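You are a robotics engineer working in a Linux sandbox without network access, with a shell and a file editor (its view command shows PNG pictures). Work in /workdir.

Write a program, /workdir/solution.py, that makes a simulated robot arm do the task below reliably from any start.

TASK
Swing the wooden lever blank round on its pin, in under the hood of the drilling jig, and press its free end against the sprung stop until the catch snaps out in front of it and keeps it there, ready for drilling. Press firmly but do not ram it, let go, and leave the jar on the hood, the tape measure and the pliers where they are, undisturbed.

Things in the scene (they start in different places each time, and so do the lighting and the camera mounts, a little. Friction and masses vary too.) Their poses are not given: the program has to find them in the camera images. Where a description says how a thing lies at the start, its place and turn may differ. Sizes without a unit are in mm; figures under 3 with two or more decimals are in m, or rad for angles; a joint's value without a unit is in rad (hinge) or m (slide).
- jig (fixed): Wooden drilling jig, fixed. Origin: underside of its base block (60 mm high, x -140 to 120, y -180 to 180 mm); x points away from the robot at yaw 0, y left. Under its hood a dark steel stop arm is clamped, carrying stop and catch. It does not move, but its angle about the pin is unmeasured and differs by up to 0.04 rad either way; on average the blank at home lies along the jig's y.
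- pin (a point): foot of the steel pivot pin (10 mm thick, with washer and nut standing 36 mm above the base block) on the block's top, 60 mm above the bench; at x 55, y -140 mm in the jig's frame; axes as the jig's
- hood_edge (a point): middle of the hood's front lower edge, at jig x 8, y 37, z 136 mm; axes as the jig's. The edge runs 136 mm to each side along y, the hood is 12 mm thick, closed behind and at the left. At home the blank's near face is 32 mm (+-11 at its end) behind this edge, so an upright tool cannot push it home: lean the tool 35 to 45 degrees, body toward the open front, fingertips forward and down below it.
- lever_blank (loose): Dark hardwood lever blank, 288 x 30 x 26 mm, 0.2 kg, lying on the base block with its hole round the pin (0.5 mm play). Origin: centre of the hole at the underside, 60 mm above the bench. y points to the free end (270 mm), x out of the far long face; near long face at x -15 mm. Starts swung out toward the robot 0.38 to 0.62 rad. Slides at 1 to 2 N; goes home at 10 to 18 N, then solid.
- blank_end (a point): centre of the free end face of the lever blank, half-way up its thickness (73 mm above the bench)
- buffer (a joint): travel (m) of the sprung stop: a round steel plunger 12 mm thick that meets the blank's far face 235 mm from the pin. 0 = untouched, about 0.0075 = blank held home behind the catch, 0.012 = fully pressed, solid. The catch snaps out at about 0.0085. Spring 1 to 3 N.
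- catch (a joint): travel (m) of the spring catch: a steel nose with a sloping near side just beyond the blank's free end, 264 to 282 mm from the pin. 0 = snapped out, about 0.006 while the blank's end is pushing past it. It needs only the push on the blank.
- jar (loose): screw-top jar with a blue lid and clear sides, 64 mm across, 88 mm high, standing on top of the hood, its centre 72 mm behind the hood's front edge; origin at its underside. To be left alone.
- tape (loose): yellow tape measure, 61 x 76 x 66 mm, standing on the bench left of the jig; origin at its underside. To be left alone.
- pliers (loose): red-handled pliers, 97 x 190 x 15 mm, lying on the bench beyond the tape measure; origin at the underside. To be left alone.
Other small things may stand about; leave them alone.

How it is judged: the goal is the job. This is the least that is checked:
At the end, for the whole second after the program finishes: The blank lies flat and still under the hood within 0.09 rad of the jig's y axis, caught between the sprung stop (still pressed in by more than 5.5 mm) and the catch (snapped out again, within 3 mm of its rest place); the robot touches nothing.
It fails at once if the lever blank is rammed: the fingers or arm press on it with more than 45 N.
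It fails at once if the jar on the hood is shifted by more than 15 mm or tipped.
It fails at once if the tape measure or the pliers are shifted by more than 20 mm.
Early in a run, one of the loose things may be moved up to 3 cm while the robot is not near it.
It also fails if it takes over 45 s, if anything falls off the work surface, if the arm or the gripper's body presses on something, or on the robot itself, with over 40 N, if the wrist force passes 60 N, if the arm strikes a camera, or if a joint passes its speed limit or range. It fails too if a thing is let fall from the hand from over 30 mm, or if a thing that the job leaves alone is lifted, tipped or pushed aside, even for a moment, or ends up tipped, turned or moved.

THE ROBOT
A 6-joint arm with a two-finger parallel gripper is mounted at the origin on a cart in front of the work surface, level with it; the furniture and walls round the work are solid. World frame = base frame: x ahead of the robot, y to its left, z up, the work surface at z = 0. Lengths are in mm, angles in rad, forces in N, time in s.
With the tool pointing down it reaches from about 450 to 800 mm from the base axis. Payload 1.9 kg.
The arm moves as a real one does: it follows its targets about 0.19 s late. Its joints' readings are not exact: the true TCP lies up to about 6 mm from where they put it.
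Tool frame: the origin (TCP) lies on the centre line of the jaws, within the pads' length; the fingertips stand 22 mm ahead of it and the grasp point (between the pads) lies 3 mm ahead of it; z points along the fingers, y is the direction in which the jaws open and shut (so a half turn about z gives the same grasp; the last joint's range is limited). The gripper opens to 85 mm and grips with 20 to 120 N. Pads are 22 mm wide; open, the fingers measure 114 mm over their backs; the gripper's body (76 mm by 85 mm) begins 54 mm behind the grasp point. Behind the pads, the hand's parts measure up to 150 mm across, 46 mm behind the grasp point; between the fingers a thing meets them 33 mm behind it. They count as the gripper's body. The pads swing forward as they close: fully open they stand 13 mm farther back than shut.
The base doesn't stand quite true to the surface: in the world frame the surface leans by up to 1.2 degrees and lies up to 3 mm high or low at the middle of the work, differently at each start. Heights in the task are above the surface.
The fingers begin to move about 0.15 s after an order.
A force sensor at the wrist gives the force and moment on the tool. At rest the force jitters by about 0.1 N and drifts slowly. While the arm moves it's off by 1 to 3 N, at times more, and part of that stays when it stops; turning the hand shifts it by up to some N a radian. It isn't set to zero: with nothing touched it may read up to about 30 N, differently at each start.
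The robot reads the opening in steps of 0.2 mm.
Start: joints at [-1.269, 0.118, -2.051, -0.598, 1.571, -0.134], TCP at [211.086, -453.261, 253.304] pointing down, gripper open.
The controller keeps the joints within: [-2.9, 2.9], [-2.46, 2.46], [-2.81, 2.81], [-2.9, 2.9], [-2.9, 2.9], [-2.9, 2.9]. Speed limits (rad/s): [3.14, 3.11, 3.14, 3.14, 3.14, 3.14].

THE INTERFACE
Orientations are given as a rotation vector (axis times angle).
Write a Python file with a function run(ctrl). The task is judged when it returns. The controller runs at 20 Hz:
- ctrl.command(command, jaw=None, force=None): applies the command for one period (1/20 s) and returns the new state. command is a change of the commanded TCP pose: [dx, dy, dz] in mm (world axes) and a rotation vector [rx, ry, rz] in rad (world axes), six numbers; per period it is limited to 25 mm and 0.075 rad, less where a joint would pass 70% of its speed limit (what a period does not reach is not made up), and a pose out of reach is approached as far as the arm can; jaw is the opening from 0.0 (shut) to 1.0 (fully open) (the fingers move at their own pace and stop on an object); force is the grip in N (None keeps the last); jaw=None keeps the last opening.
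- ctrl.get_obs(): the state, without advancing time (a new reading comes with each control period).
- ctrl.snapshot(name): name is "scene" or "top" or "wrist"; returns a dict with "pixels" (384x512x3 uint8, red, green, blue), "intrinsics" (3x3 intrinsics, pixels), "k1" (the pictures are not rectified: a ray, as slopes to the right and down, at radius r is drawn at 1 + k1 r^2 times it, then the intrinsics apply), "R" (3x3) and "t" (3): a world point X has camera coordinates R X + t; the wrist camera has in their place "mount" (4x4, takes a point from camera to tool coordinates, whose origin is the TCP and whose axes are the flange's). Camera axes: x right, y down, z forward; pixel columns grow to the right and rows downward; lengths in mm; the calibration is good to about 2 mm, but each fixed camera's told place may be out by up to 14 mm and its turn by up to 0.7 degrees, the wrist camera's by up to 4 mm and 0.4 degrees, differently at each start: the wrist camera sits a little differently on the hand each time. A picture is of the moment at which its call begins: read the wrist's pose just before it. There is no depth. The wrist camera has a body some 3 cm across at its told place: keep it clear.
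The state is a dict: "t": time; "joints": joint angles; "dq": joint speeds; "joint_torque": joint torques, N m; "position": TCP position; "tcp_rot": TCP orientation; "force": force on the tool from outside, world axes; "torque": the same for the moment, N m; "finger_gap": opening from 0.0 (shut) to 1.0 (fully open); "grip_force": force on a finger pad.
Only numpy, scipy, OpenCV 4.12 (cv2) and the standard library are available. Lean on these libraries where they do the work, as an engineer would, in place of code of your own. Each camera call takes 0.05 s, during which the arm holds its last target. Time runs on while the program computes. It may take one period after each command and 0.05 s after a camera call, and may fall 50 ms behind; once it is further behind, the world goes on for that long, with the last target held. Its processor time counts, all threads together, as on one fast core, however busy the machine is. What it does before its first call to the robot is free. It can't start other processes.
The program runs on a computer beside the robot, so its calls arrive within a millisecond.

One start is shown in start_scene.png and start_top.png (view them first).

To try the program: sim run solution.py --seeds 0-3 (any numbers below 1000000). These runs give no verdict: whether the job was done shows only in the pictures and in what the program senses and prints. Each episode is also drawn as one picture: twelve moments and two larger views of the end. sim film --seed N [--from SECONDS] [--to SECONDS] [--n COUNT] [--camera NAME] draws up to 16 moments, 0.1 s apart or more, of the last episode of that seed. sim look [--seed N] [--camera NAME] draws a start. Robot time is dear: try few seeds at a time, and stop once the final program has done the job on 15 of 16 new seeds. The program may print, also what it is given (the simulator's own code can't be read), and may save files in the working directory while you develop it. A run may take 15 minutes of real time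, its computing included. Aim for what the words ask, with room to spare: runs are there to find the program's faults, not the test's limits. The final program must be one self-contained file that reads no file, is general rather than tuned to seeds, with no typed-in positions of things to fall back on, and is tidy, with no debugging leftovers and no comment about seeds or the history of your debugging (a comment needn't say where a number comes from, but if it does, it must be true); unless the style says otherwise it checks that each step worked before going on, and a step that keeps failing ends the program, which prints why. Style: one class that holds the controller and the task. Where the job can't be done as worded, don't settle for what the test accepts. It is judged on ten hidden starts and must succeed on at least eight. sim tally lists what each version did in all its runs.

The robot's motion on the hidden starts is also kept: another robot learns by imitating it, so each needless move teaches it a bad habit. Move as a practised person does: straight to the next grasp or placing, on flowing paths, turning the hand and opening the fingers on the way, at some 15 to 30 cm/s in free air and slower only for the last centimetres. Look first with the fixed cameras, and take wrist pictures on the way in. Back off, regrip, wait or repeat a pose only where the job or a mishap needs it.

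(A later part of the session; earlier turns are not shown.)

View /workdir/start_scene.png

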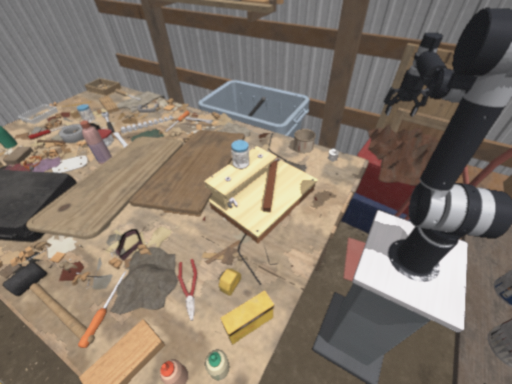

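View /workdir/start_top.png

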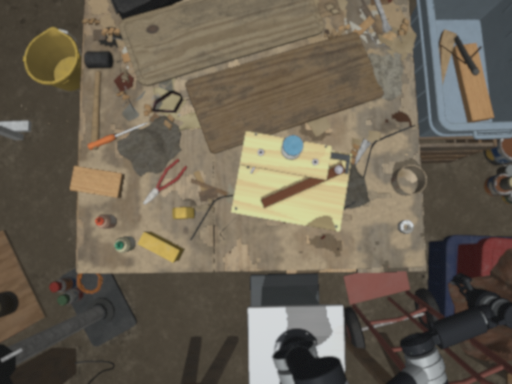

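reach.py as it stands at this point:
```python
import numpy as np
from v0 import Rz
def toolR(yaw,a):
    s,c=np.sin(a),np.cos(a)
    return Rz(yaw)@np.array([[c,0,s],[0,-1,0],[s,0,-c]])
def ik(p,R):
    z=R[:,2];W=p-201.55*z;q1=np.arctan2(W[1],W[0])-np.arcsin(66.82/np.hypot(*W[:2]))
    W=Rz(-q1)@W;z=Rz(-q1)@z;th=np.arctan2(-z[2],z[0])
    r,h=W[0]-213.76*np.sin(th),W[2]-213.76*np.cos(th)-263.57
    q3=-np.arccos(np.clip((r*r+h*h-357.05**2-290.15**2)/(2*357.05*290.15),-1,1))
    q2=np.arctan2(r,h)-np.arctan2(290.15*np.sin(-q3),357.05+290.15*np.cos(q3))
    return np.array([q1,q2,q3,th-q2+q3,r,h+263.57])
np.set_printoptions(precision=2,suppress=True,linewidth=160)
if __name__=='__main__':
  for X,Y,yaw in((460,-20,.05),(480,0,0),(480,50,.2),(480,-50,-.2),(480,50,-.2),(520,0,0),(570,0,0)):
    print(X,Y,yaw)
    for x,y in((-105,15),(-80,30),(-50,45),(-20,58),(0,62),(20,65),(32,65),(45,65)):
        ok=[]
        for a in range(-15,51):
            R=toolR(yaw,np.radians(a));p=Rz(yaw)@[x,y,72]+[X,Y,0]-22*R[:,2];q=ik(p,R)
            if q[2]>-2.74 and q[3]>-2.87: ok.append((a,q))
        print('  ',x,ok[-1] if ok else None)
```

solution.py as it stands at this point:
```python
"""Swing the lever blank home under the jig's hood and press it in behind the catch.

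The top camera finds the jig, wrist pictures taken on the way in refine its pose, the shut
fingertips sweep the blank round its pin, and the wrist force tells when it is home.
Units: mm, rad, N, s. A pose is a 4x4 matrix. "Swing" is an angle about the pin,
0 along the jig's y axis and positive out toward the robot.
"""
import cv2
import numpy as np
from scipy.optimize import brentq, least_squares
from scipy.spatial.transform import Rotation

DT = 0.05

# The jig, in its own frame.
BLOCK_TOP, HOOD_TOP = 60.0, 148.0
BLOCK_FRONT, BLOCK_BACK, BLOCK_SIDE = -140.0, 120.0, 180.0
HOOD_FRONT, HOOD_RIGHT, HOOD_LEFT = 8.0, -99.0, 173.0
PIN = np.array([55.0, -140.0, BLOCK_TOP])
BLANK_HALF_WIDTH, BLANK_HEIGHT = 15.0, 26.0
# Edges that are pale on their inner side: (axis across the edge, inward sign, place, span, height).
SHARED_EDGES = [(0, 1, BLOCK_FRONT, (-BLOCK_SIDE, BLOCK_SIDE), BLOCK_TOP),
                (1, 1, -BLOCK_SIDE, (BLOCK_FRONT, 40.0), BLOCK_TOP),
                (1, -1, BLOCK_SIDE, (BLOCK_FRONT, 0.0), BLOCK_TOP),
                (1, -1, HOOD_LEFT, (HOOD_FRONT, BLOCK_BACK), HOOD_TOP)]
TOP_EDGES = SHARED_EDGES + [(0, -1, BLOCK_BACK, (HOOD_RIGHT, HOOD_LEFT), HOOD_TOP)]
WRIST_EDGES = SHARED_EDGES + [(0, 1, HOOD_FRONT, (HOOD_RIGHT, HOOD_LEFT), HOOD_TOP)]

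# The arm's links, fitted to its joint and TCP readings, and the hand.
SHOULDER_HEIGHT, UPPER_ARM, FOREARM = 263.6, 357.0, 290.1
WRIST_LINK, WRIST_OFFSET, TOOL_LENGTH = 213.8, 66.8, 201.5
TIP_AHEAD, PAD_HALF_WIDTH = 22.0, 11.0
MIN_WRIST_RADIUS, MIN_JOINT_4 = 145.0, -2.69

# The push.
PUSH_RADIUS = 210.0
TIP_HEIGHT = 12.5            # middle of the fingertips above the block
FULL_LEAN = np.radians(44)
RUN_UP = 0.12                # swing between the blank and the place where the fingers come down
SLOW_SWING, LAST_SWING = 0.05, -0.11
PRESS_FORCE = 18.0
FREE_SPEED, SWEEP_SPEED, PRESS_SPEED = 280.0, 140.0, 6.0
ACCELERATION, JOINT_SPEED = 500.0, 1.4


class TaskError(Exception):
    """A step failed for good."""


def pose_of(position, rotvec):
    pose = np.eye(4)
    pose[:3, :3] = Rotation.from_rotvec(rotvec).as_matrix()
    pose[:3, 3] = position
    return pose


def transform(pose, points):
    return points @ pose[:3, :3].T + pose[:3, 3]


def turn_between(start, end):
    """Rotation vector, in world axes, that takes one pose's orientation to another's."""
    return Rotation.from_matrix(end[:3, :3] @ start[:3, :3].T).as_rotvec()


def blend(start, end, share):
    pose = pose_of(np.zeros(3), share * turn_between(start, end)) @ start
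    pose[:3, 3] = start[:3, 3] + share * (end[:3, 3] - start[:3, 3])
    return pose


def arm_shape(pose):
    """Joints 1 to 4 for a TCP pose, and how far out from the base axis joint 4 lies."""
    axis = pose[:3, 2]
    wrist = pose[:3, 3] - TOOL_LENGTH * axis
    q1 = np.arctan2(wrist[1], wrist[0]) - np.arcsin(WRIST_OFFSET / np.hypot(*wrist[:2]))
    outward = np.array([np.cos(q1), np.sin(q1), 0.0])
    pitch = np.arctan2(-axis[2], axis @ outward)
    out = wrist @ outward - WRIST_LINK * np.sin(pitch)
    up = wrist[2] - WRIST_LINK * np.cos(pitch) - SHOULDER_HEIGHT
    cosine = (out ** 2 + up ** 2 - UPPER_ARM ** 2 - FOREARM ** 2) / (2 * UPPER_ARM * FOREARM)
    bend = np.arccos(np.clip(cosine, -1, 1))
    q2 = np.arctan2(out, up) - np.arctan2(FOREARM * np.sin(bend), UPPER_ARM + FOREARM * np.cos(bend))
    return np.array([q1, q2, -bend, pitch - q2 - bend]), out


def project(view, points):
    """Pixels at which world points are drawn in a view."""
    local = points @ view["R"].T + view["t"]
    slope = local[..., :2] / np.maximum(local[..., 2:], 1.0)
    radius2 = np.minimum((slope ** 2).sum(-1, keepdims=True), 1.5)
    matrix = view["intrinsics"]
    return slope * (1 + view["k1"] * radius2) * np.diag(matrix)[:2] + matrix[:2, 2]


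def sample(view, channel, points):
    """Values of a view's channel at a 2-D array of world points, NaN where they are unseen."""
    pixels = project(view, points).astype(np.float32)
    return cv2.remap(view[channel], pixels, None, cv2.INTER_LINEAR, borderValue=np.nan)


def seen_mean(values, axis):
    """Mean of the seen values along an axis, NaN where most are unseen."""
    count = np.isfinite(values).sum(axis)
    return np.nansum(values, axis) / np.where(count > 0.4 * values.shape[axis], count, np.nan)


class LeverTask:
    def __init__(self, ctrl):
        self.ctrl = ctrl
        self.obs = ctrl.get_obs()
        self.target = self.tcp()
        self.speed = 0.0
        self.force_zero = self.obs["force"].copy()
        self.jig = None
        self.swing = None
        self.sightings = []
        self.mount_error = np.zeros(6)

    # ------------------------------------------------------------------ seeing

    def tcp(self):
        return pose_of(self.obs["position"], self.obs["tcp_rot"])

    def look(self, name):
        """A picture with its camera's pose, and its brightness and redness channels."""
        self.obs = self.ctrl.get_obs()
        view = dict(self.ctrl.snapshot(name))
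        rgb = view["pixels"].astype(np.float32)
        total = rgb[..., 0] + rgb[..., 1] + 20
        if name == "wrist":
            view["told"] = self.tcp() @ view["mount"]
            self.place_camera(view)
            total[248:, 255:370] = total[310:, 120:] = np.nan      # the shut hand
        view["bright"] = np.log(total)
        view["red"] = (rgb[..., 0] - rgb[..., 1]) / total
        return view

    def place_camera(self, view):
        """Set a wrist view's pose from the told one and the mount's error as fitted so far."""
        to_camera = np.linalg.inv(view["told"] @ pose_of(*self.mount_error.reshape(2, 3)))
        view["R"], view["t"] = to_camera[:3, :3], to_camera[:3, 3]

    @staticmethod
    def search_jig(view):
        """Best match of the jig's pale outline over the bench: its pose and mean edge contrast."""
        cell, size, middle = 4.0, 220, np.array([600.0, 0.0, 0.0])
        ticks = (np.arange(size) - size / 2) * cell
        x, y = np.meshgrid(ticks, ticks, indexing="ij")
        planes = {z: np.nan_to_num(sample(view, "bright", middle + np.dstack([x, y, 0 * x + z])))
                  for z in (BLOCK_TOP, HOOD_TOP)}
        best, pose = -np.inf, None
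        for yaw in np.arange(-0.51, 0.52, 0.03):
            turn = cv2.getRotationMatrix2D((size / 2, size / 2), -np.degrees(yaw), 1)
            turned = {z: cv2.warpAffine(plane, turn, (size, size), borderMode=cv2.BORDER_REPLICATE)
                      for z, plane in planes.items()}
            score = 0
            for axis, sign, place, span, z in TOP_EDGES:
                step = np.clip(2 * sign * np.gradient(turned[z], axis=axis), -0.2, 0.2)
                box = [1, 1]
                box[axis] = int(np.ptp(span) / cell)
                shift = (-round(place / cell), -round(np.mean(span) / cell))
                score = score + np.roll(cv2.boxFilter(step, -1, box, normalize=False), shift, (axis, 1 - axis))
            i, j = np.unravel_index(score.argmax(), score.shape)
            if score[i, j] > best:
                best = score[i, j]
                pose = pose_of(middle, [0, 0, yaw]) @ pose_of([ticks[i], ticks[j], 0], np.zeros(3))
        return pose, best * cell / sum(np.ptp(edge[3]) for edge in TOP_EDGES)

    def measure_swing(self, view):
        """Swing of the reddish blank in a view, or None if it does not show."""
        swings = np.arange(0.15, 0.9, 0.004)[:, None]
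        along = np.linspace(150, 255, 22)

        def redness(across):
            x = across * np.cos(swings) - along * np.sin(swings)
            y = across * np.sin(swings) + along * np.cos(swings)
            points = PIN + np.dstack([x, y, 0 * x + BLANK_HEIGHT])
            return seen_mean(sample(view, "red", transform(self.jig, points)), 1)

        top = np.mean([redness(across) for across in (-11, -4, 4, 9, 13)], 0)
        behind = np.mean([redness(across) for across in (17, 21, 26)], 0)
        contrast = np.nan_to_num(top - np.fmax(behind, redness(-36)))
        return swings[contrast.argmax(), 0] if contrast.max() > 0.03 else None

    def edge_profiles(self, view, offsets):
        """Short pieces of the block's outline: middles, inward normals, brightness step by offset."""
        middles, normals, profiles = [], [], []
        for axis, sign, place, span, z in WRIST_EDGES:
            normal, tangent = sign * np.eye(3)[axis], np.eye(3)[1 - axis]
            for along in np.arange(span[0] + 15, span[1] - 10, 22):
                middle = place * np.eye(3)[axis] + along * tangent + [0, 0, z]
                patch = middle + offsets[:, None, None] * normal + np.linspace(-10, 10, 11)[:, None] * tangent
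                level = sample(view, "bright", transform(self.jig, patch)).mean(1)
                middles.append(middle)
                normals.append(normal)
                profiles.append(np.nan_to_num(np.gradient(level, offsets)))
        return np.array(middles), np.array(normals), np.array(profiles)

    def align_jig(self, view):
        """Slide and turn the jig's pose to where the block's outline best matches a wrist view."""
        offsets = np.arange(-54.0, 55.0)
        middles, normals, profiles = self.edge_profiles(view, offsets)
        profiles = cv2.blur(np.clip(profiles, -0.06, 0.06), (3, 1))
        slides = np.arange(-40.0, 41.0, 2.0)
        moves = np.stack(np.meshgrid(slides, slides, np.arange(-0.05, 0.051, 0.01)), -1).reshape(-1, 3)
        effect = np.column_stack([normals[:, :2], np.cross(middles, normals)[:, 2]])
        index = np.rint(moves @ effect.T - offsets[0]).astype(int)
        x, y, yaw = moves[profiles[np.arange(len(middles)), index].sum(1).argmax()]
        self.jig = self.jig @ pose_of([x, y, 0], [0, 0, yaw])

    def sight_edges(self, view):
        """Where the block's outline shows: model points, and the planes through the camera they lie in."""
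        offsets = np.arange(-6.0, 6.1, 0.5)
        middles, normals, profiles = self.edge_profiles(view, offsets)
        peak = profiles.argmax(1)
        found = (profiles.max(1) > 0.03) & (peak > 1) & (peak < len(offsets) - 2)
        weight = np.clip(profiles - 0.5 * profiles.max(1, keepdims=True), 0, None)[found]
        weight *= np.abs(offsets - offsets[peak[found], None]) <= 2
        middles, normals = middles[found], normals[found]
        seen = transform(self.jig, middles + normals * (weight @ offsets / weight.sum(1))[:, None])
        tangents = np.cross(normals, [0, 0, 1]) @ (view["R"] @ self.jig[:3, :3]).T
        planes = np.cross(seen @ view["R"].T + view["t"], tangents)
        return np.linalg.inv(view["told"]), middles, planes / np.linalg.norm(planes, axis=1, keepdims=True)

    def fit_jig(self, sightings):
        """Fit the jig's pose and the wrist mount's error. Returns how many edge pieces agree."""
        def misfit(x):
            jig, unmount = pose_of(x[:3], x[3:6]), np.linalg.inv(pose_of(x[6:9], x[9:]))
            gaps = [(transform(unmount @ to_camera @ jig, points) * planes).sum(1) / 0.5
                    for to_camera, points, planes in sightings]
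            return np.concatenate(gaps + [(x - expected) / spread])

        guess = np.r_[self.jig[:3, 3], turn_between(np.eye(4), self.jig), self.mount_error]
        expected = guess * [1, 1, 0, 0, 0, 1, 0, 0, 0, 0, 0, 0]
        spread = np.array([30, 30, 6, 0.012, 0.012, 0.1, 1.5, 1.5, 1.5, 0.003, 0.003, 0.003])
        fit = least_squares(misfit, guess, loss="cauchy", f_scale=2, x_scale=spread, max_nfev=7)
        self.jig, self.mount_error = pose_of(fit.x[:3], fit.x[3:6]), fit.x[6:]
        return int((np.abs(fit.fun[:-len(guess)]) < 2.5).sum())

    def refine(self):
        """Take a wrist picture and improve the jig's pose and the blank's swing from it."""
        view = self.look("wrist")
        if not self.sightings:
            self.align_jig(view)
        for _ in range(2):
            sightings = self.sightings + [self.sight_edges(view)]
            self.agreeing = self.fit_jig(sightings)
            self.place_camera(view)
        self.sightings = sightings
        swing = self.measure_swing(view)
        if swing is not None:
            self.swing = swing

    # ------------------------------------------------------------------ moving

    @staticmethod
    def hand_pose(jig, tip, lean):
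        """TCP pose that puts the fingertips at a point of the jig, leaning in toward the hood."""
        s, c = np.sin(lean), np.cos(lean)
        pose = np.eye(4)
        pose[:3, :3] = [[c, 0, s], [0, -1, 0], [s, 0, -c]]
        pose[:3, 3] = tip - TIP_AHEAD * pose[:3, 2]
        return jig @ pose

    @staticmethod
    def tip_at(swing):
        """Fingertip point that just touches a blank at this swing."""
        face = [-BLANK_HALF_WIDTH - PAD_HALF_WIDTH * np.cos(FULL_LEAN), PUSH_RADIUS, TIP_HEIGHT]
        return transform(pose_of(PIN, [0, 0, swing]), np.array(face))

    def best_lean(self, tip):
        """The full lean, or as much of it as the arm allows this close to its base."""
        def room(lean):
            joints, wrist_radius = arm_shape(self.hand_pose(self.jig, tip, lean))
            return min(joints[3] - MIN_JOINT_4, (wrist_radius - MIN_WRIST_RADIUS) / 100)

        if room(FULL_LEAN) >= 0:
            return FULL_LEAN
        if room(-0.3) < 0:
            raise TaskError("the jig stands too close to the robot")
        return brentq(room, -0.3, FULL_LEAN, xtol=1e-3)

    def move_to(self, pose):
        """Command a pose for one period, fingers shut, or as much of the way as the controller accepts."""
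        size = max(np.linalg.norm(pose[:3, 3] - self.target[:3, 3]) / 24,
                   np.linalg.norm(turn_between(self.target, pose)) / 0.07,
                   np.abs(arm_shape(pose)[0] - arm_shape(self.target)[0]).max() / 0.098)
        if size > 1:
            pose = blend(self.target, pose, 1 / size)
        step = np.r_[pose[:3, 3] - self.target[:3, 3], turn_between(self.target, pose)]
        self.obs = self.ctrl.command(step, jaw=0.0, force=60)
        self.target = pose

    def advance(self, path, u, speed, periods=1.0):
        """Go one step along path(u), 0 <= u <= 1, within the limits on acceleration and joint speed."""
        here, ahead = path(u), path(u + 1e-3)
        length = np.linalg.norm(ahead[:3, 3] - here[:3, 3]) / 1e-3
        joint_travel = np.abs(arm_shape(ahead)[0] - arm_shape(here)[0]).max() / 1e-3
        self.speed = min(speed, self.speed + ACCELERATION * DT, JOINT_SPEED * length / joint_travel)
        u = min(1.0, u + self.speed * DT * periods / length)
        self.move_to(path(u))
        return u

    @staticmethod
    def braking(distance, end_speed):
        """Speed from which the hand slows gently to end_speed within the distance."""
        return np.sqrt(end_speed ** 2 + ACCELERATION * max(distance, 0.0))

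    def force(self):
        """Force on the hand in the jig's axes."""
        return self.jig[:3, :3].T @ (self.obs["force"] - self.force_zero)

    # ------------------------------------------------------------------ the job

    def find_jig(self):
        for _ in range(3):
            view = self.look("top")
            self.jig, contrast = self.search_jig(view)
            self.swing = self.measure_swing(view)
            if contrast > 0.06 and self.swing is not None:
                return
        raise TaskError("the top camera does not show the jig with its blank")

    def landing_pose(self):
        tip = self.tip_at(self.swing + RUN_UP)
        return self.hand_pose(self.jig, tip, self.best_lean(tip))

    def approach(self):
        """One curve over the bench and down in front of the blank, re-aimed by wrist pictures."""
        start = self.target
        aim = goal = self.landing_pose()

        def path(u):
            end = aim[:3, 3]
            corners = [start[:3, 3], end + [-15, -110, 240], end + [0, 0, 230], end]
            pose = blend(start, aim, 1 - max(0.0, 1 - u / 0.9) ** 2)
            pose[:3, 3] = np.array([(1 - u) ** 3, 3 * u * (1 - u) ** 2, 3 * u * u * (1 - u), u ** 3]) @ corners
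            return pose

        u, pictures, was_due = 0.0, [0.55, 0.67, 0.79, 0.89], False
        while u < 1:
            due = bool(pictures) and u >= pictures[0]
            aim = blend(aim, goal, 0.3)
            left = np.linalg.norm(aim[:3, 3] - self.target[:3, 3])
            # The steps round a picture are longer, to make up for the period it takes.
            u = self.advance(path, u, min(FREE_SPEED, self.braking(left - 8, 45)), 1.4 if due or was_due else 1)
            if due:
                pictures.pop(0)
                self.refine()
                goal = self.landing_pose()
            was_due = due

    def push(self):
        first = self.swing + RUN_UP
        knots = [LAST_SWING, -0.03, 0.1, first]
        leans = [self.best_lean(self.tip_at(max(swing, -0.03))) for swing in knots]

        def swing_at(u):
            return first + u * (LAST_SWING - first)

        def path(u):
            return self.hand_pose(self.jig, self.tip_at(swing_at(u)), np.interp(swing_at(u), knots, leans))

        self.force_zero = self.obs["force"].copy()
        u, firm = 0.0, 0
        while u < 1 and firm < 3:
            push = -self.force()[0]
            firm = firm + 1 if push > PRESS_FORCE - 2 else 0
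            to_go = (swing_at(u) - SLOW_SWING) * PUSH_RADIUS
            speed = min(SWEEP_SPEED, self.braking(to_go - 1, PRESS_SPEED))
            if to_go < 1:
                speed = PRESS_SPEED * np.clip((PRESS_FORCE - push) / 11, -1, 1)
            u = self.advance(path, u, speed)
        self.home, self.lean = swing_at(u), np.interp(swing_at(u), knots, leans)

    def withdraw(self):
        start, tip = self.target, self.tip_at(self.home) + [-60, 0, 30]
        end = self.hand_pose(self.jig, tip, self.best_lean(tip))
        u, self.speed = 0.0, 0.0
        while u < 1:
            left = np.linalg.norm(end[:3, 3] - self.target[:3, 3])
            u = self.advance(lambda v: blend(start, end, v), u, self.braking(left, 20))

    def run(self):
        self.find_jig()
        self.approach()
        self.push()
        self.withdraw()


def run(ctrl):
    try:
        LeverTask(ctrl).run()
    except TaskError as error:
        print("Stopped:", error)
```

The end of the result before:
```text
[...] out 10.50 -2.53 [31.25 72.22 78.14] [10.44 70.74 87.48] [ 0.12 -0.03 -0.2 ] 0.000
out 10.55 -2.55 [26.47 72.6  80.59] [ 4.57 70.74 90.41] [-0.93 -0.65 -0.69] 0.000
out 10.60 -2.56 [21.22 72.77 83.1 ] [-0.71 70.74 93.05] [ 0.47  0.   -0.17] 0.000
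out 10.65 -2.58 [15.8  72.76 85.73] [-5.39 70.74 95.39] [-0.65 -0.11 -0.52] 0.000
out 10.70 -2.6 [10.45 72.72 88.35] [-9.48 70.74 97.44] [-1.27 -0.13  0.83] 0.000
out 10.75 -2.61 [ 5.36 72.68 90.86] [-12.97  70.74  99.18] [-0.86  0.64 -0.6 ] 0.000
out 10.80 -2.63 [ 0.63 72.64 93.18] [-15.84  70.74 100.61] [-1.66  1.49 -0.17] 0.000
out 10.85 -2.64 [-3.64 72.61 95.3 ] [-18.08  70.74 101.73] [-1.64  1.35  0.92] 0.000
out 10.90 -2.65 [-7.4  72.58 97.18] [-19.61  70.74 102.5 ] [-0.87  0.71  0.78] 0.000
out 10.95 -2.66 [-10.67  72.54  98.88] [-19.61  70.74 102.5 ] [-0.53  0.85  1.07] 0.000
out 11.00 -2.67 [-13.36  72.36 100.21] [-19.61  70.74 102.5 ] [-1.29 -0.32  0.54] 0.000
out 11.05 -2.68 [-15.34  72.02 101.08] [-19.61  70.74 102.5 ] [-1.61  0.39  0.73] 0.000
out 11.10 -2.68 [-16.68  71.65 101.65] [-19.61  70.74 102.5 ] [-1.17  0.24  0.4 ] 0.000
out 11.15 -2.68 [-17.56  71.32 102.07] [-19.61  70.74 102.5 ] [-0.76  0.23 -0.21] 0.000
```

```bash
cd /workdir; python3 - <<'E'
import pickle,glob,numpy as np,solution as S,cv2
from reach import *
from scipy.spatial.transform import Rotation as Rot
d=pickle.load(open('d/r554_3.pkl','rb'))
V=d['views']
cv2.imwrite('z.png',cv2.vconcat([cv2.hconcat([cv2.resize(v[2]['pixels'][:,:,::-1],None,fx=1.7,fy=1.7,interpolation=cv2.INTER_CUBIC) for v in w]) for w in (V[1:3],V[4:6])]))
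L=[l for l in d['log'] if l[0]=='push'];a,b=L[-12][1],L[-1][1];J=L[-1][3][:3,:3]
F=J.T@(b['force']-a['force']);M=J.T@(b['torque']-a['torque'])*1000;print('F,M',F,M)
L=d['log'];i=[k for k,l in enumerate(L) if l[0]=='probe' and l[1]['t']>11 and l[4][0]<-14]
for k in i[:1]+i[-1:]:
    a,b=L[k-8][1],L[k][1];print(b['t'],J.T@(b['force']-a['force']),J.T@(b['torque']-a['torque'])*1000)
for X,Y,yaw in((470,-10,.02),(470,-50,.2),(470,50,.2),(470,-50,-.2),(470,50,-.2),(485,42,-.17),(500,0,0),(520,0,0)):
    print(X,Y,yaw)
    for x,y in((30,-15),(39,-15),(41,30)):
      row=[]
      for b in (-30,-20,-10,0,10,20,30):
        ok=[-9]
        for a in np.arange(0,46,.5):
            R=toolR(yaw,np.radians(a))@Rot.from_rotvec([np.radians(b),0,0]).as_matrix();p=Rz(yaw)@[x,y,70]+[X,Y,0]-22*R[:,2];q=ik(p,R)
            if q[4]>140 and q[3]>-2.70: ok.append(a)
        row.append(ok[-1])
      print('  ',x,y,np.array(row))
E
```

View /workdir/z.png

```text
F,M [-21.65   1.19   5.72] [ 182.26 2065.06  194.56]
14.1 [-17.48   1.79   5.34] [ 125.67 1463.69  -28.85]
26.75 [-19.69   2.06   3.33] [ 187.43 1563.     38.29]
470 -10 0.02
   30 -15 [37.5 35.  34.  35.  37.5 43.  45.5]
   39 -15 [39.5 36.5 35.5 36.5 39.  44.  45.5]
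   41 30 [43.5 39.  36.5 36.  37.5 41.  45.5]
470 -50 0.2
   30 -15 [30.5 31.5 34.5 39.  45.5 45.5 45.5]
   39 -15 [32.  33.  35.5 40.5 45.5 45.5 45.5]
   41 30 [33.  32.5 34.  37.  42.5 45.5 45.5]
470 50 0.2
   30 -15 [36.5 34.5 34.5 36.  39.5 45.5 45.5]
   39 -15 [38.  36.  35.5 37.  40.5 45.5 45.5]
   41 30 [41.5 37.5 36.  36.5 38.5 43.  45.5]
470 -50 -0.2
   30 -15 [43.5 38.5 35.5 34.5 35.5 38.5 44. ]
   39 -15 [45.  40.  37.  36.  37.  40.  45.5]
   41 30 [45.5 44.  39.5 37.5 37.  38.5 42. ]
470 50 -0.2
   30 -15 [45.5 45.  39.  35.  33.  33.  34.5]
   39 -15 [45.5 45.5 40.5 36.5 34.5 34.  36. ]
   41 30 [45.5 45.5 45.5 40.  36.5 35.  35.5]
485 42 -0.17
   30 -15 [45.5 45.5 40.5 37.  35.5 36.  38.5]
   39 -15 [45.5 45.5 42.  38.5 37.  37.5 40. ]
   41 30 [45.5 45.5 45.5 41.5 39.  38.  39.5]
500 0 0
   30 -15 [44.5 41.  39.  39.5 41.5 45.5 45.5]
   39 -15 [45.5 42.5 40.5 41.  43.  45.5 45.5]
   41 30 [45.5 45.5 42.  41.  42.  45.  45.5]
520 0 0
   30 -15 [45.5 44.5 42.5 43.  45.  45.5 45.5]
   39 -15 [45.5 45.5 44.  44.5 45.5 45.5 45.5]
   41 30 [45.5 45.5 45.5 44.5 45.5 45.5 45.5]
```

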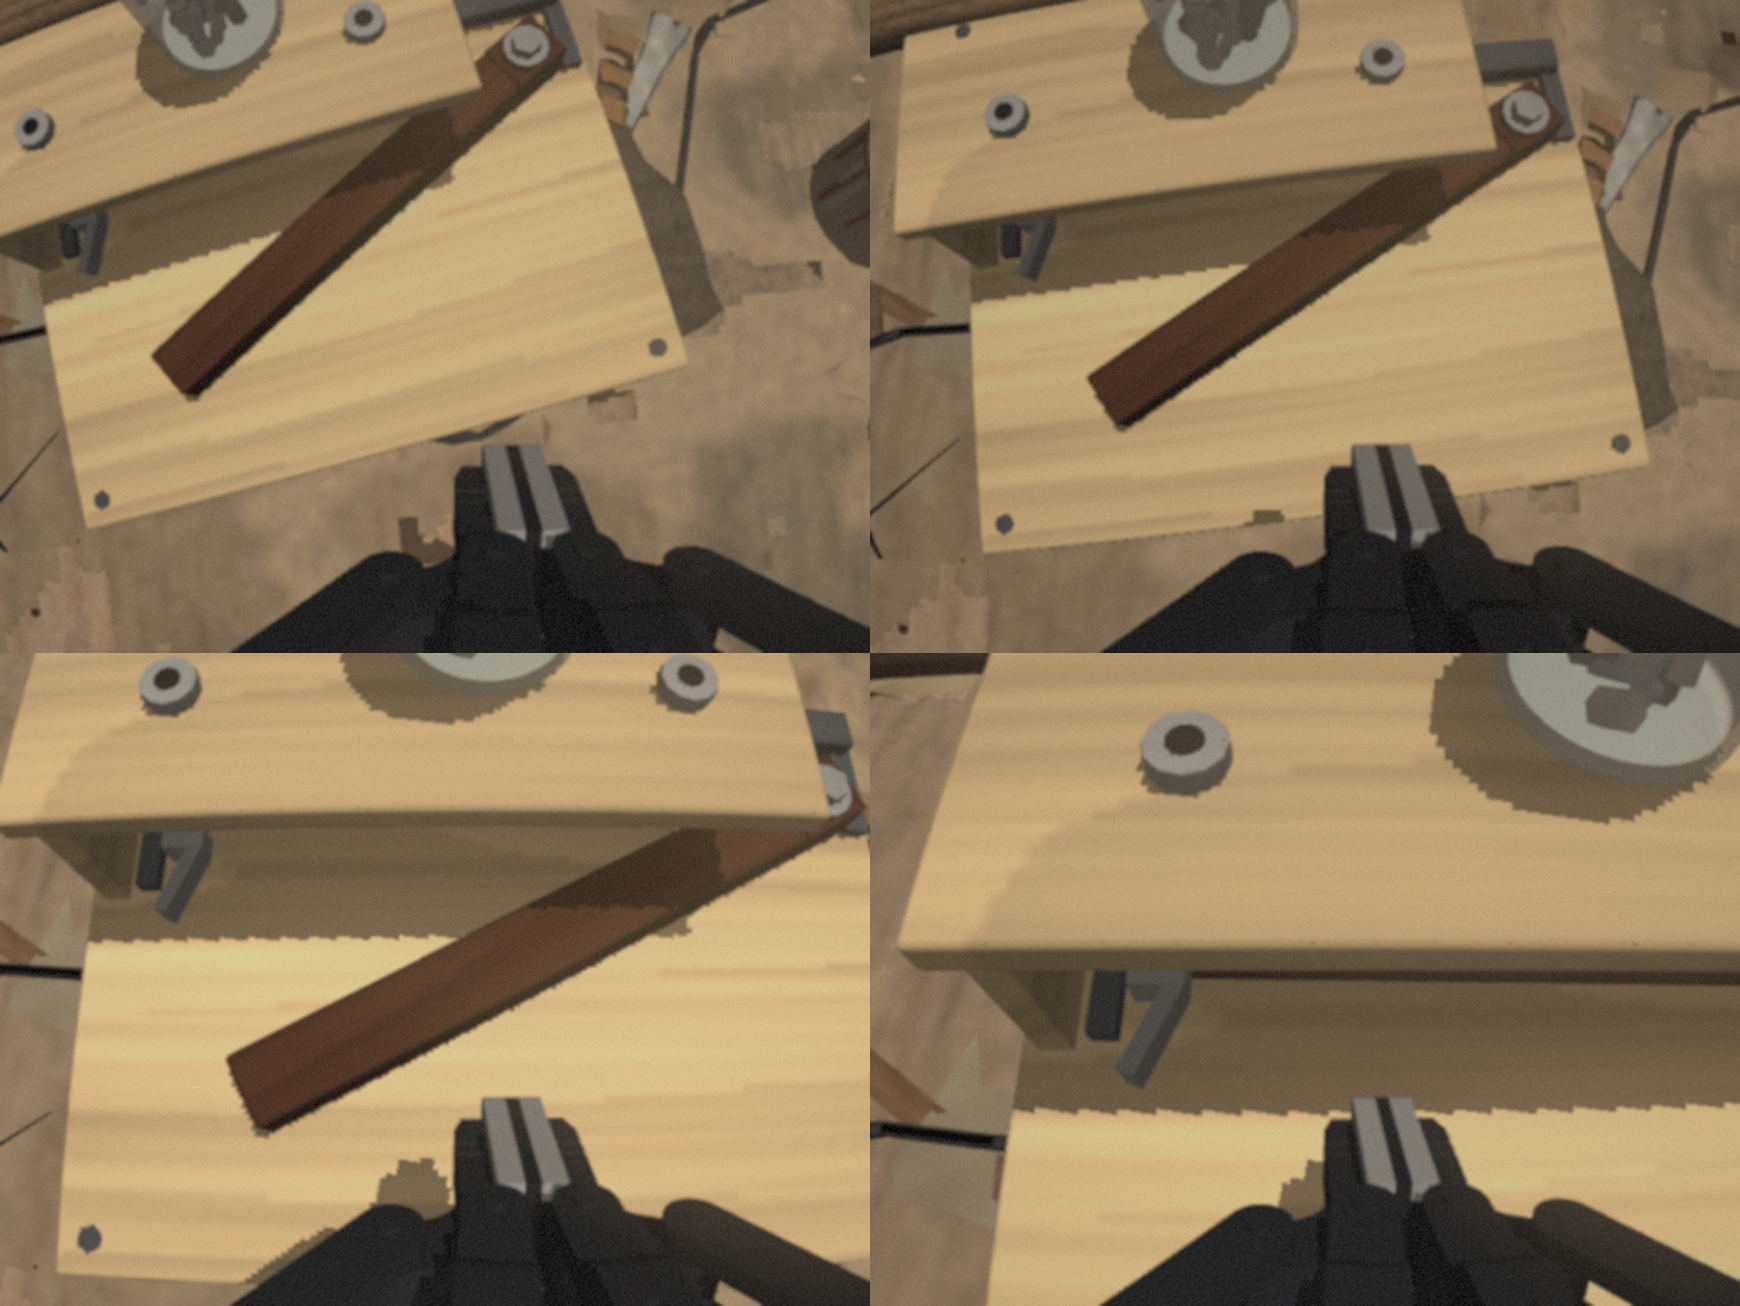

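```bash
cd /workdir; python3 - <<'E'
s=open('solution.py').read()
def rep(a,b):
    global s
    assert s.count(a)==1,a
    s=s.replace(a,b)
a=s.index("TIP_AHEAD, PAD");b=s.index("class TaskError")
s=s[:a]+'''TIP_AHEAD, TIP_HALF_SIZE = 22.0, np.array([11.0, 7.5])      # the shut fingertips, in tool x and y
SENSOR_BEHIND_TIP = 197.0
# Closer in, the elbow nears its limit; folded further, the wrist nears the elbow's housing.
MIN_JOINT_4_RADIUS, MIN_JOINT_4 = 145.0, -2.69

# The push. Near the pin and low down, the finger links stay clear of the hood's edge.
PUSH_RADII = (125.0, 105.0, 105.0)          # one for each try
TIP_GAP = 4.0                               # between the fingertips and the block
RUN_UP = 24.0                               # the fingers come down this far before the blank
FULL_LEAN, ENOUGH_LEAN = np.radians([44, 42])
SLEWS = np.radians([0, 5, -5, 10, -10, 15, -15, 20, 25])
SLOW_SWING, LAST_SWING = 0.05, -0.12        # the solid stop lies between these
PRESS_FORCE, BUMP_FORCE = 19.0, 20.0
FREE_SPEED, SWEEP_SPEED, LANDING_SPEED, PRESS_SPEED = 280.0, 100.0, 45.0, 5.5
ACCELERATION, JOINT_SPEED, TURN_SPEED = 500.0, 1.4, 0.9


'''+s[b:]
a=s.index("    def refine");b=s.index("def run(ctrl)")
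s=s[:a]+'''    def refine(self):
        """Improve the jig's pose and the blank's swing from a wrist picture, if it shows them."""
        view = self.look("wrist")
        before = self.jig, self.mount_error
        if not self.sightings:
            self.align_jig(view)
        for _ in range(2):
            sightings = self.sightings + [self.sight_edges(view)]
            agreeing = self.fit_jig(sightings)
            self.place_camera(view)
        swing = self.measure_swing(view)
        if agreeing < 20 * len(sightings) or swing is None:
            self.jig, self.mount_error = before
        else:
            self.sightings, self.swing = sightings, swing

    # ------------------------------------------------------------------ moving

    def hand_pose(self, swing, lean, slew):
        """TCP pose at which the fingertips, just above the block, touch a blank at this swing.

        Lean tips the hand's body toward the open front; slew turns the hand in its own plane.
        """
        s, c = np.sin(lean), np.cos(lean)
        pose = np.eye(4)
        pose[:3, :3] = [[c, 0, s], [0, -1, 0], [s, 0, -c]]
        pose = pose @ pose_of(np.zeros(3), [slew, 0, 0])
        ahead, _, below = np.abs(pose[:3, :2]) @ TIP_HALF_SIZE
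        tip = [-BLANK_HALF_WIDTH - ahead, self.radius, TIP_GAP + below]
        pose[:3, 3] = transform(pose_of(PIN, [0, 0, swing]), np.array(tip)) - TIP_AHEAD * pose[:3, 2]
        return self.jig @ pose

    def best_lean(self, swing, slew):
        """The full lean, or as much of it as the arm allows this close to its base."""
        def room(lean):
            joints, radius = arm_shape(self.hand_pose(swing, lean, slew))
            return min(joints[3] - MIN_JOINT_4, (radius - MIN_JOINT_4_RADIUS) / 100)

        if room(FULL_LEAN) >= 0:
            return FULL_LEAN
        if room(-0.3) < 0:
            raise TaskError("the jig stands too close to the robot")
        return brentq(room, -0.3, FULL_LEAN, xtol=1e-3)

    def best_slew(self):
        """The least slew that gives the arm room to lean far enough with the blank at home."""
        return max(SLEWS, key=lambda slew: min(self.best_lean(-0.04, slew), ENOUGH_LEAN))

    def landing_pose(self):
        swing = self.swing + RUN_UP / self.radius
        return self.hand_pose(swing, self.best_lean(swing, 0.0), 0.0)

    def move_to(self, pose):
        """Command a pose for one period, fingers shut, or as much of the way as the controller accepts."""
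        size = max(np.linalg.norm(pose[:3, 3] - self.target[:3, 3]) / 24,
                   np.linalg.norm(turn_between(self.target, pose)) / 0.07,
                   np.abs(arm_shape(pose)[0] - arm_shape(self.target)[0]).max() / 0.098)
        if size > 1:
            pose = blend(self.target, pose, 1 / size)
        step = np.r_[pose[:3, 3] - self.target[:3, 3], turn_between(self.target, pose)]
        self.obs = self.ctrl.command(step, jaw=0.0, force=60)
        self.target = pose

    def advance(self, path, u, speed, periods=1.0):
        """Go one step along path(u), 0 <= u <= 1, no faster than the arm follows smoothly."""
        du = 1e-3
        here, ahead = path(u), path(u + du)
        length = np.linalg.norm(ahead[:3, 3] - here[:3, 3])
        least_time = max(np.abs(arm_shape(ahead)[0] - arm_shape(here)[0]).max() / JOINT_SPEED,
                         np.linalg.norm(turn_between(here, ahead)) / TURN_SPEED)
        self.speed = min(speed, self.speed + ACCELERATION * DT, length / least_time)
        u = min(1.0, u + du * self.speed * DT * periods / length)
        self.move_to(path(u))
        return u

    @staticmethod
    def braking(distance, end_speed):
        """Speed from which the hand slows gently to end_speed within the distance."""
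        return np.sqrt(end_speed ** 2 + ACCELERATION * max(distance, 0.0))

    def glide(self, end):
        """Move straight to a pose and stop there."""
        start, u, self.speed = self.target, 0.0, 0.0
        while u < 1:
            left = np.linalg.norm(end[:3, 3] - self.target[:3, 3])
            u = self.advance(lambda share: blend(start, end, share), u, self.braking(left, 20))

    # ------------------------------------------------------------------ feeling

    def tare(self):
        self.zero = self.obs["force"].copy(), self.obs["torque"].copy()

    def force(self):
        """Force on the hand in the jig's axes."""
        return self.jig[:3, :3].T @ (self.obs["force"] - self.zero[0])

    def contact_behind_tip(self):
        """How far behind the fingertips the line of the force meets the hand's upper face."""
        axes = self.tcp()[:3, :3]
        force = axes.T @ (self.obs["force"] - self.zero[0])
        moment = 1000 * axes.T @ (self.obs["torque"] - self.zero[1])
        return SENSOR_BEHIND_TIP - (moment[1] + TIP_HALF_SIZE[0] * force[2]) / force[0]

    # ------------------------------------------------------------------ the job

    def find_jig(self):
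        for _ in range(3):
            view = self.look("top")
            self.jig, contrast = self.search_jig(view)
            self.swing = self.measure_swing(view)
            if contrast > 0.06 and self.swing is not None:
                return
        raise TaskError("the top camera does not show the jig with its blank")

    def approach(self):
        """One curve over the bench and down in front of the blank, re-aimed by wrist pictures."""
        start = self.target
        aim = goal = self.landing_pose()

        def path(u):
            end = aim[:3, 3]
            corners = [start[:3, 3], end + [-25, -90, 240], end + [-10, 0, 230], end]
            pose = blend(start, aim, 1 - max(0.0, 1 - u / 0.95) ** 1.6)
            pose[:3, 3] = np.array([(1 - u) ** 3, 3 * u * (1 - u) ** 2, 3 * u * u * (1 - u), u ** 3]) @ corners
            return pose

        u, pictures, was_due = 0.0, [0.52, 0.64, 0.76, 0.87], False
        while u < 1:
            due = bool(pictures) and u >= pictures[0]
            aim = blend(aim, goal, 0.3)
            left = np.linalg.norm(aim[:3, 3] - self.target[:3, 3])
            speed = min(FREE_SPEED, self.braking(left - 5, LANDING_SPEED))
            # The steps round a picture are longer, to make up for the period it takes.
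            u = self.advance(path, u, speed, 1.4 if due or was_due else 1)
            if np.linalg.norm(self.force()) > BUMP_FORCE:
                self.glide(path(max(0.0, u - 0.15)))
                raise TaskError("the hand touched something on the way in")
            if due:
                pictures.pop(0)
                self.refine()
                goal = self.landing_pose()
                if not pictures and len(self.sightings) < 2:
                    raise TaskError("the wrist pictures do not confirm the jig and its blank")
            was_due = due

    def push(self):
        """Sweep the blank round and press it on the solid stop. Returns what went wrong, or None."""
        swings = np.r_[LAST_SWING, -0.05, np.linspace(SLOW_SWING, self.swing + RUN_UP / self.radius, 6)]
        slews = self.best_slew() * np.r_[1, 1, np.linspace(1, 0, 6)]
        leans = [self.best_lean(swing, slew) for swing, slew in zip(swings, slews)]
        lift = 0.0

        def swing_at(u):
            return swings[-1] + u * (LAST_SWING - swings[-1])

        def path(u):
            swing = swing_at(u)
            pose = self.hand_pose(swing, np.interp(swing, swings, leans), np.interp(swing, swings, slews))
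            pose[2, 3] += lift
            return pose

        self.tare()
        u, firm = 0.0, 0
        while u < 1 and firm < 3:
            backward, _, upward = self.force() * [-1, 1, 1]
            lift += np.clip(0.04 * (upward - 0.5 * max(backward, 0) - 4), 0, 0.5)       # scraping the block
            firm = firm + 1 if backward > PRESS_FORCE else 0
            to_go = (swing_at(u) - SLOW_SWING) * self.radius
            if to_go > 1 and not firm:
                speed = min(SWEEP_SPEED, self.braking(to_go - 2, PRESS_SPEED))
            else:
                speed = PRESS_SPEED * np.clip((PRESS_FORCE + 2 - backward) / 13, -1, 1)
            u = self.advance(path, u, speed)

        fault = None
        if firm < 3:
            fault = "the fingers met no solid stop"
        elif swing_at(u) > SLOW_SWING:
            fault = "the blank was blocked short of home"
        elif self.contact_behind_tip() > 35:
            fault = "the hand met the hood before the blank met the solid stop"
        self.swing = max(swing_at(u), 0.0)
        return fault

    def withdraw(self):
        """Let go, and draw the fingers out from under the hood."""
        swing, slew = self.swing + 45 / self.radius, self.best_slew()
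        end = self.hand_pose(swing, self.best_lean(swing, slew) - 0.03, slew)
        end[2, 3] += 10
        self.glide(end)

    def run(self):
        self.find_jig()
        self.approach()
        for attempt, self.radius in enumerate(PUSH_RADII):
            if attempt:
                self.glide(self.landing_pose())
            fault = self.push()
            self.withdraw()
            swing = self.measure_swing(self.look("wrist"))
            if swing is not None:
                self.swing, fault = swing, fault or "the blank is still swung out"
            if fault is None:
                print("Done: the blank was pressed to the solid stop and stays under the hood.")
                return
            print("Push failed:", fault)
        raise TaskError("the blank would not go home")


'''+s[b:]
rep('''        self.force_zero = self.obs["force"].copy()
''','''        self.tare()
        self.radius = PUSH_RADII[0]
''')
rep("Returns how many edge pieces agree","Returns how many pieces agree")
open('solution.py','w').write(s)
E
cat > kinsim.py <<'E'
import numpy as np,solution as S
np.set_printoptions(precision=2,suppress=True,linewidth=180)
class C:
    def __init__(s): s.P=S.pose_of([211.086,-453.261,253.304],[-2.648,1.688,0.001]);s.L=[];s.J=None
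    def get_obs(s):
        F=np.zeros(3)
        if s.J is not None:
            t=S.transform(np.linalg.inv(s.J)@s.P,np.array([0,0,22.]));F=-s.J[:3,0]*max(0,t[0]-38)*20*(t[2]<80)
        return dict(position=s.P[:3,3].copy(),tcp_rot=S.turn_between(np.eye(4),s.P),force=F,torque=np.zeros(3))
    def command(s,d,**k):
        p=s.P[:3,3]+d[:3];s.P=S.pose_of([0,0,0],d[3:])@s.P;s.P[:3,3]=p;s.L.append(s.P);return s.get_obs()
for X,Y,yaw in((455,0,0),(470,-10,.02),(470,-50,.2),(470,50,.2),(470,-50,-.2),(470,50,-.2),(485,42,-.17),(500,0,0),(520,0,0),(570,50,.2),(570,-50,-.2),(600,0,0)):
  for sw in(.38,.66):
    c=C();T=S.LeverTask(c);c.J=T.jig=S.pose_of([X,Y,0],[0,0,yaw]);T.swing=sw;T.refine=lambda:None;T.sightings=[1,2]
    T.approach();n1=len(c.L);T.push();n2=len(c.L);Pp=c.P;T.withdraw()
    A=[S.arm_shape(p) for p in c.L];q=np.array([a[0] for a in A]);Ji=np.linalg.inv(T.jig)
    cam=np.array([S.transform(Ji@p,np.array([83,-23,-120.])) for p in c.L]);cam=cam[cam[:,2]<260]
    x=(Ji@Pp)[:3,0]
    print(X,Y,yaw,sw,'n',n1,n2-n1,len(c.L)-n2,'q3 %.2f q4 %.3f r %.0f'%(q[:,2].min(),q[:,3].min(),min(a[1] for a in A)),'lean %.1f slew %.0f'%(np.degrees(np.arctan2(x[2],x[0])),np.degrees(T.best_slew())),'camx %.0f'%cam[:,0].max(),'dq',np.abs(np.diff(q,axis=0)).max(0))
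E
python3 kinsim.py
```

```text
455 0 0 0.38 n 58 82 14 q3 -2.75 q4 -2.694 r 138 lean 43.4 slew 25 camx 4 dq [0.04 0.09 0.04 0.1 ]
455 0 0 0.66 n 54 87 14 q3 -2.74 q4 -2.695 r 141 lean 43.4 slew 25 camx 4 dq [0.04 0.09 0.04 0.1 ]
470 -10 0.02 0.38 n 59 79 14 q3 -2.75 q4 -2.692 r 139 lean 43.8 slew 20 camx 1 dq [0.03 0.1  0.03 0.1 ]
470 -10 0.02 0.66 n 55 86 14 q3 -2.75 q4 -2.693 r 142 lean 43.8 slew 20 camx 1 dq [0.04 0.09 0.04 0.1 ]
470 -50 0.2 0.38 n 57 76 14 q3 -2.73 q4 -2.691 r 148 lean 43.3 slew 5 camx 1 dq [0.03 0.09 0.03 0.1 ]
470 -50 0.2 0.66 n 56 83 14 q3 -2.75 q4 -2.693 r 143 lean 43.3 slew 5 camx 1 dq [0.02 0.09 0.03 0.1 ]
470 50 0.2 0.38 n 63 78 14 q3 -2.75 q4 -2.692 r 130 lean 43.2 slew 15 camx 1 dq [0.03 0.09 0.03 0.1 ]
470 50 0.2 0.66 n 59 85 14 q3 -2.75 q4 -2.692 r 136 lean 43.2 slew 15 camx 1 dq [0.04 0.09 0.03 0.1 ]
470 -50 -0.2 0.38 n 57 81 14 q3 -2.75 q4 -2.693 r 142 lean 42.1 slew 25 camx 8 dq [0.03 0.09 0.03 0.1 ]
470 -50 -0.2 0.66 n 52 87 14 q3 -2.74 q4 -2.694 r 143 lean 42.1 slew 25 camx 8 dq [0.04 0.09 0.04 0.1 ]
470 50 -0.2 0.38 n 62 79 14 q3 -2.75 q4 -2.692 r 125 lean 43.1 slew -15 camx 10 dq [0.05 0.09 0.03 0.1 ]
470 50 -0.2 0.66 n 58 87 14 q3 -2.74 q4 -2.692 r 131 lean 43.1 slew -15 camx 10 dq [0.05 0.09 0.03 0.1 ]
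485 42 -0.17 0.38 n 63 79 14 q3 -2.74 q4 -2.692 r 129 lean 44.0 slew -15 camx 8 dq [0.04 0.1  0.03 0.1 ]
485 42 -0.17 0.66 n 59 86 14 q3 -2.75 q4 -2.693 r 133 lean 44.0 slew -15 camx 8 dq [0.05 0.09 0.03 0.1 ]
500 0 0 0.38 n 60 77 14 q3 -2.69 q4 -2.691 r 153 lean 42.9 slew 10 camx 2 dq [0.03 0.09 0.03 0.1 ]
500 0 0 0.66 n 58 84 14 q3 -2.73 q4 -2.692 r 145 lean 42.9 slew 10 camx 2 dq [0.03 0.09 0.03 0.1 ]
520 0 0 0.38 n 60 74 13 q3 -2.64 q4 -2.691 r 164 lean 44.0 slew 0 camx 0 dq [0.03 0.09 0.03 0.1 ]
520 0 0 0.66 n 59 81 13 q3 -2.68 q4 -2.693 r 158 lean 44.0 slew 0 camx 0 dq [0.03 0.09 0.03 0.1 ]
570 50 0.2 0.38 n 63 76 14 q3 -2.51 q4 -2.689 r 178 lean 44.0 slew 0 camx 0 dq [0.03 0.09 0.02 0.1 ]
570 50 0.2 0.66 n 61 83 14 q3 -2.54 q4 -2.692 r 179 lean 44.0 slew 0 camx 0 dq [0.03 0.09 0.02 0.1 ]
570 -50 -0.2 0.38 n 59 76 14 q3 -2.50 q4 -2.691 r 197 lean 44.0 slew 0 camx 0 dq [0.03 0.09 0.02 0.1 ]
570 -50 -0.2 0.66 n 57 83 14 q3 -2.56 q4 -2.692 r 191 lean 44.0 slew 0 camx 0 dq [0.03 0.09 0.02 0.1 ]
600 0 0 0.38 n 61 76 14 q3 -2.43 q4 -2.633 r 202 lean 44.0 slew 0 camx 0 dq [0.03 0.09 0.02 0.1 ]
600 0 0 0.66 n 59 83 14 q3 -2.48 q4 -2.690 r 199 lean 44.0 slew 0 camx 0 dq [0.03 0.09 0.02 0.1 ]
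```

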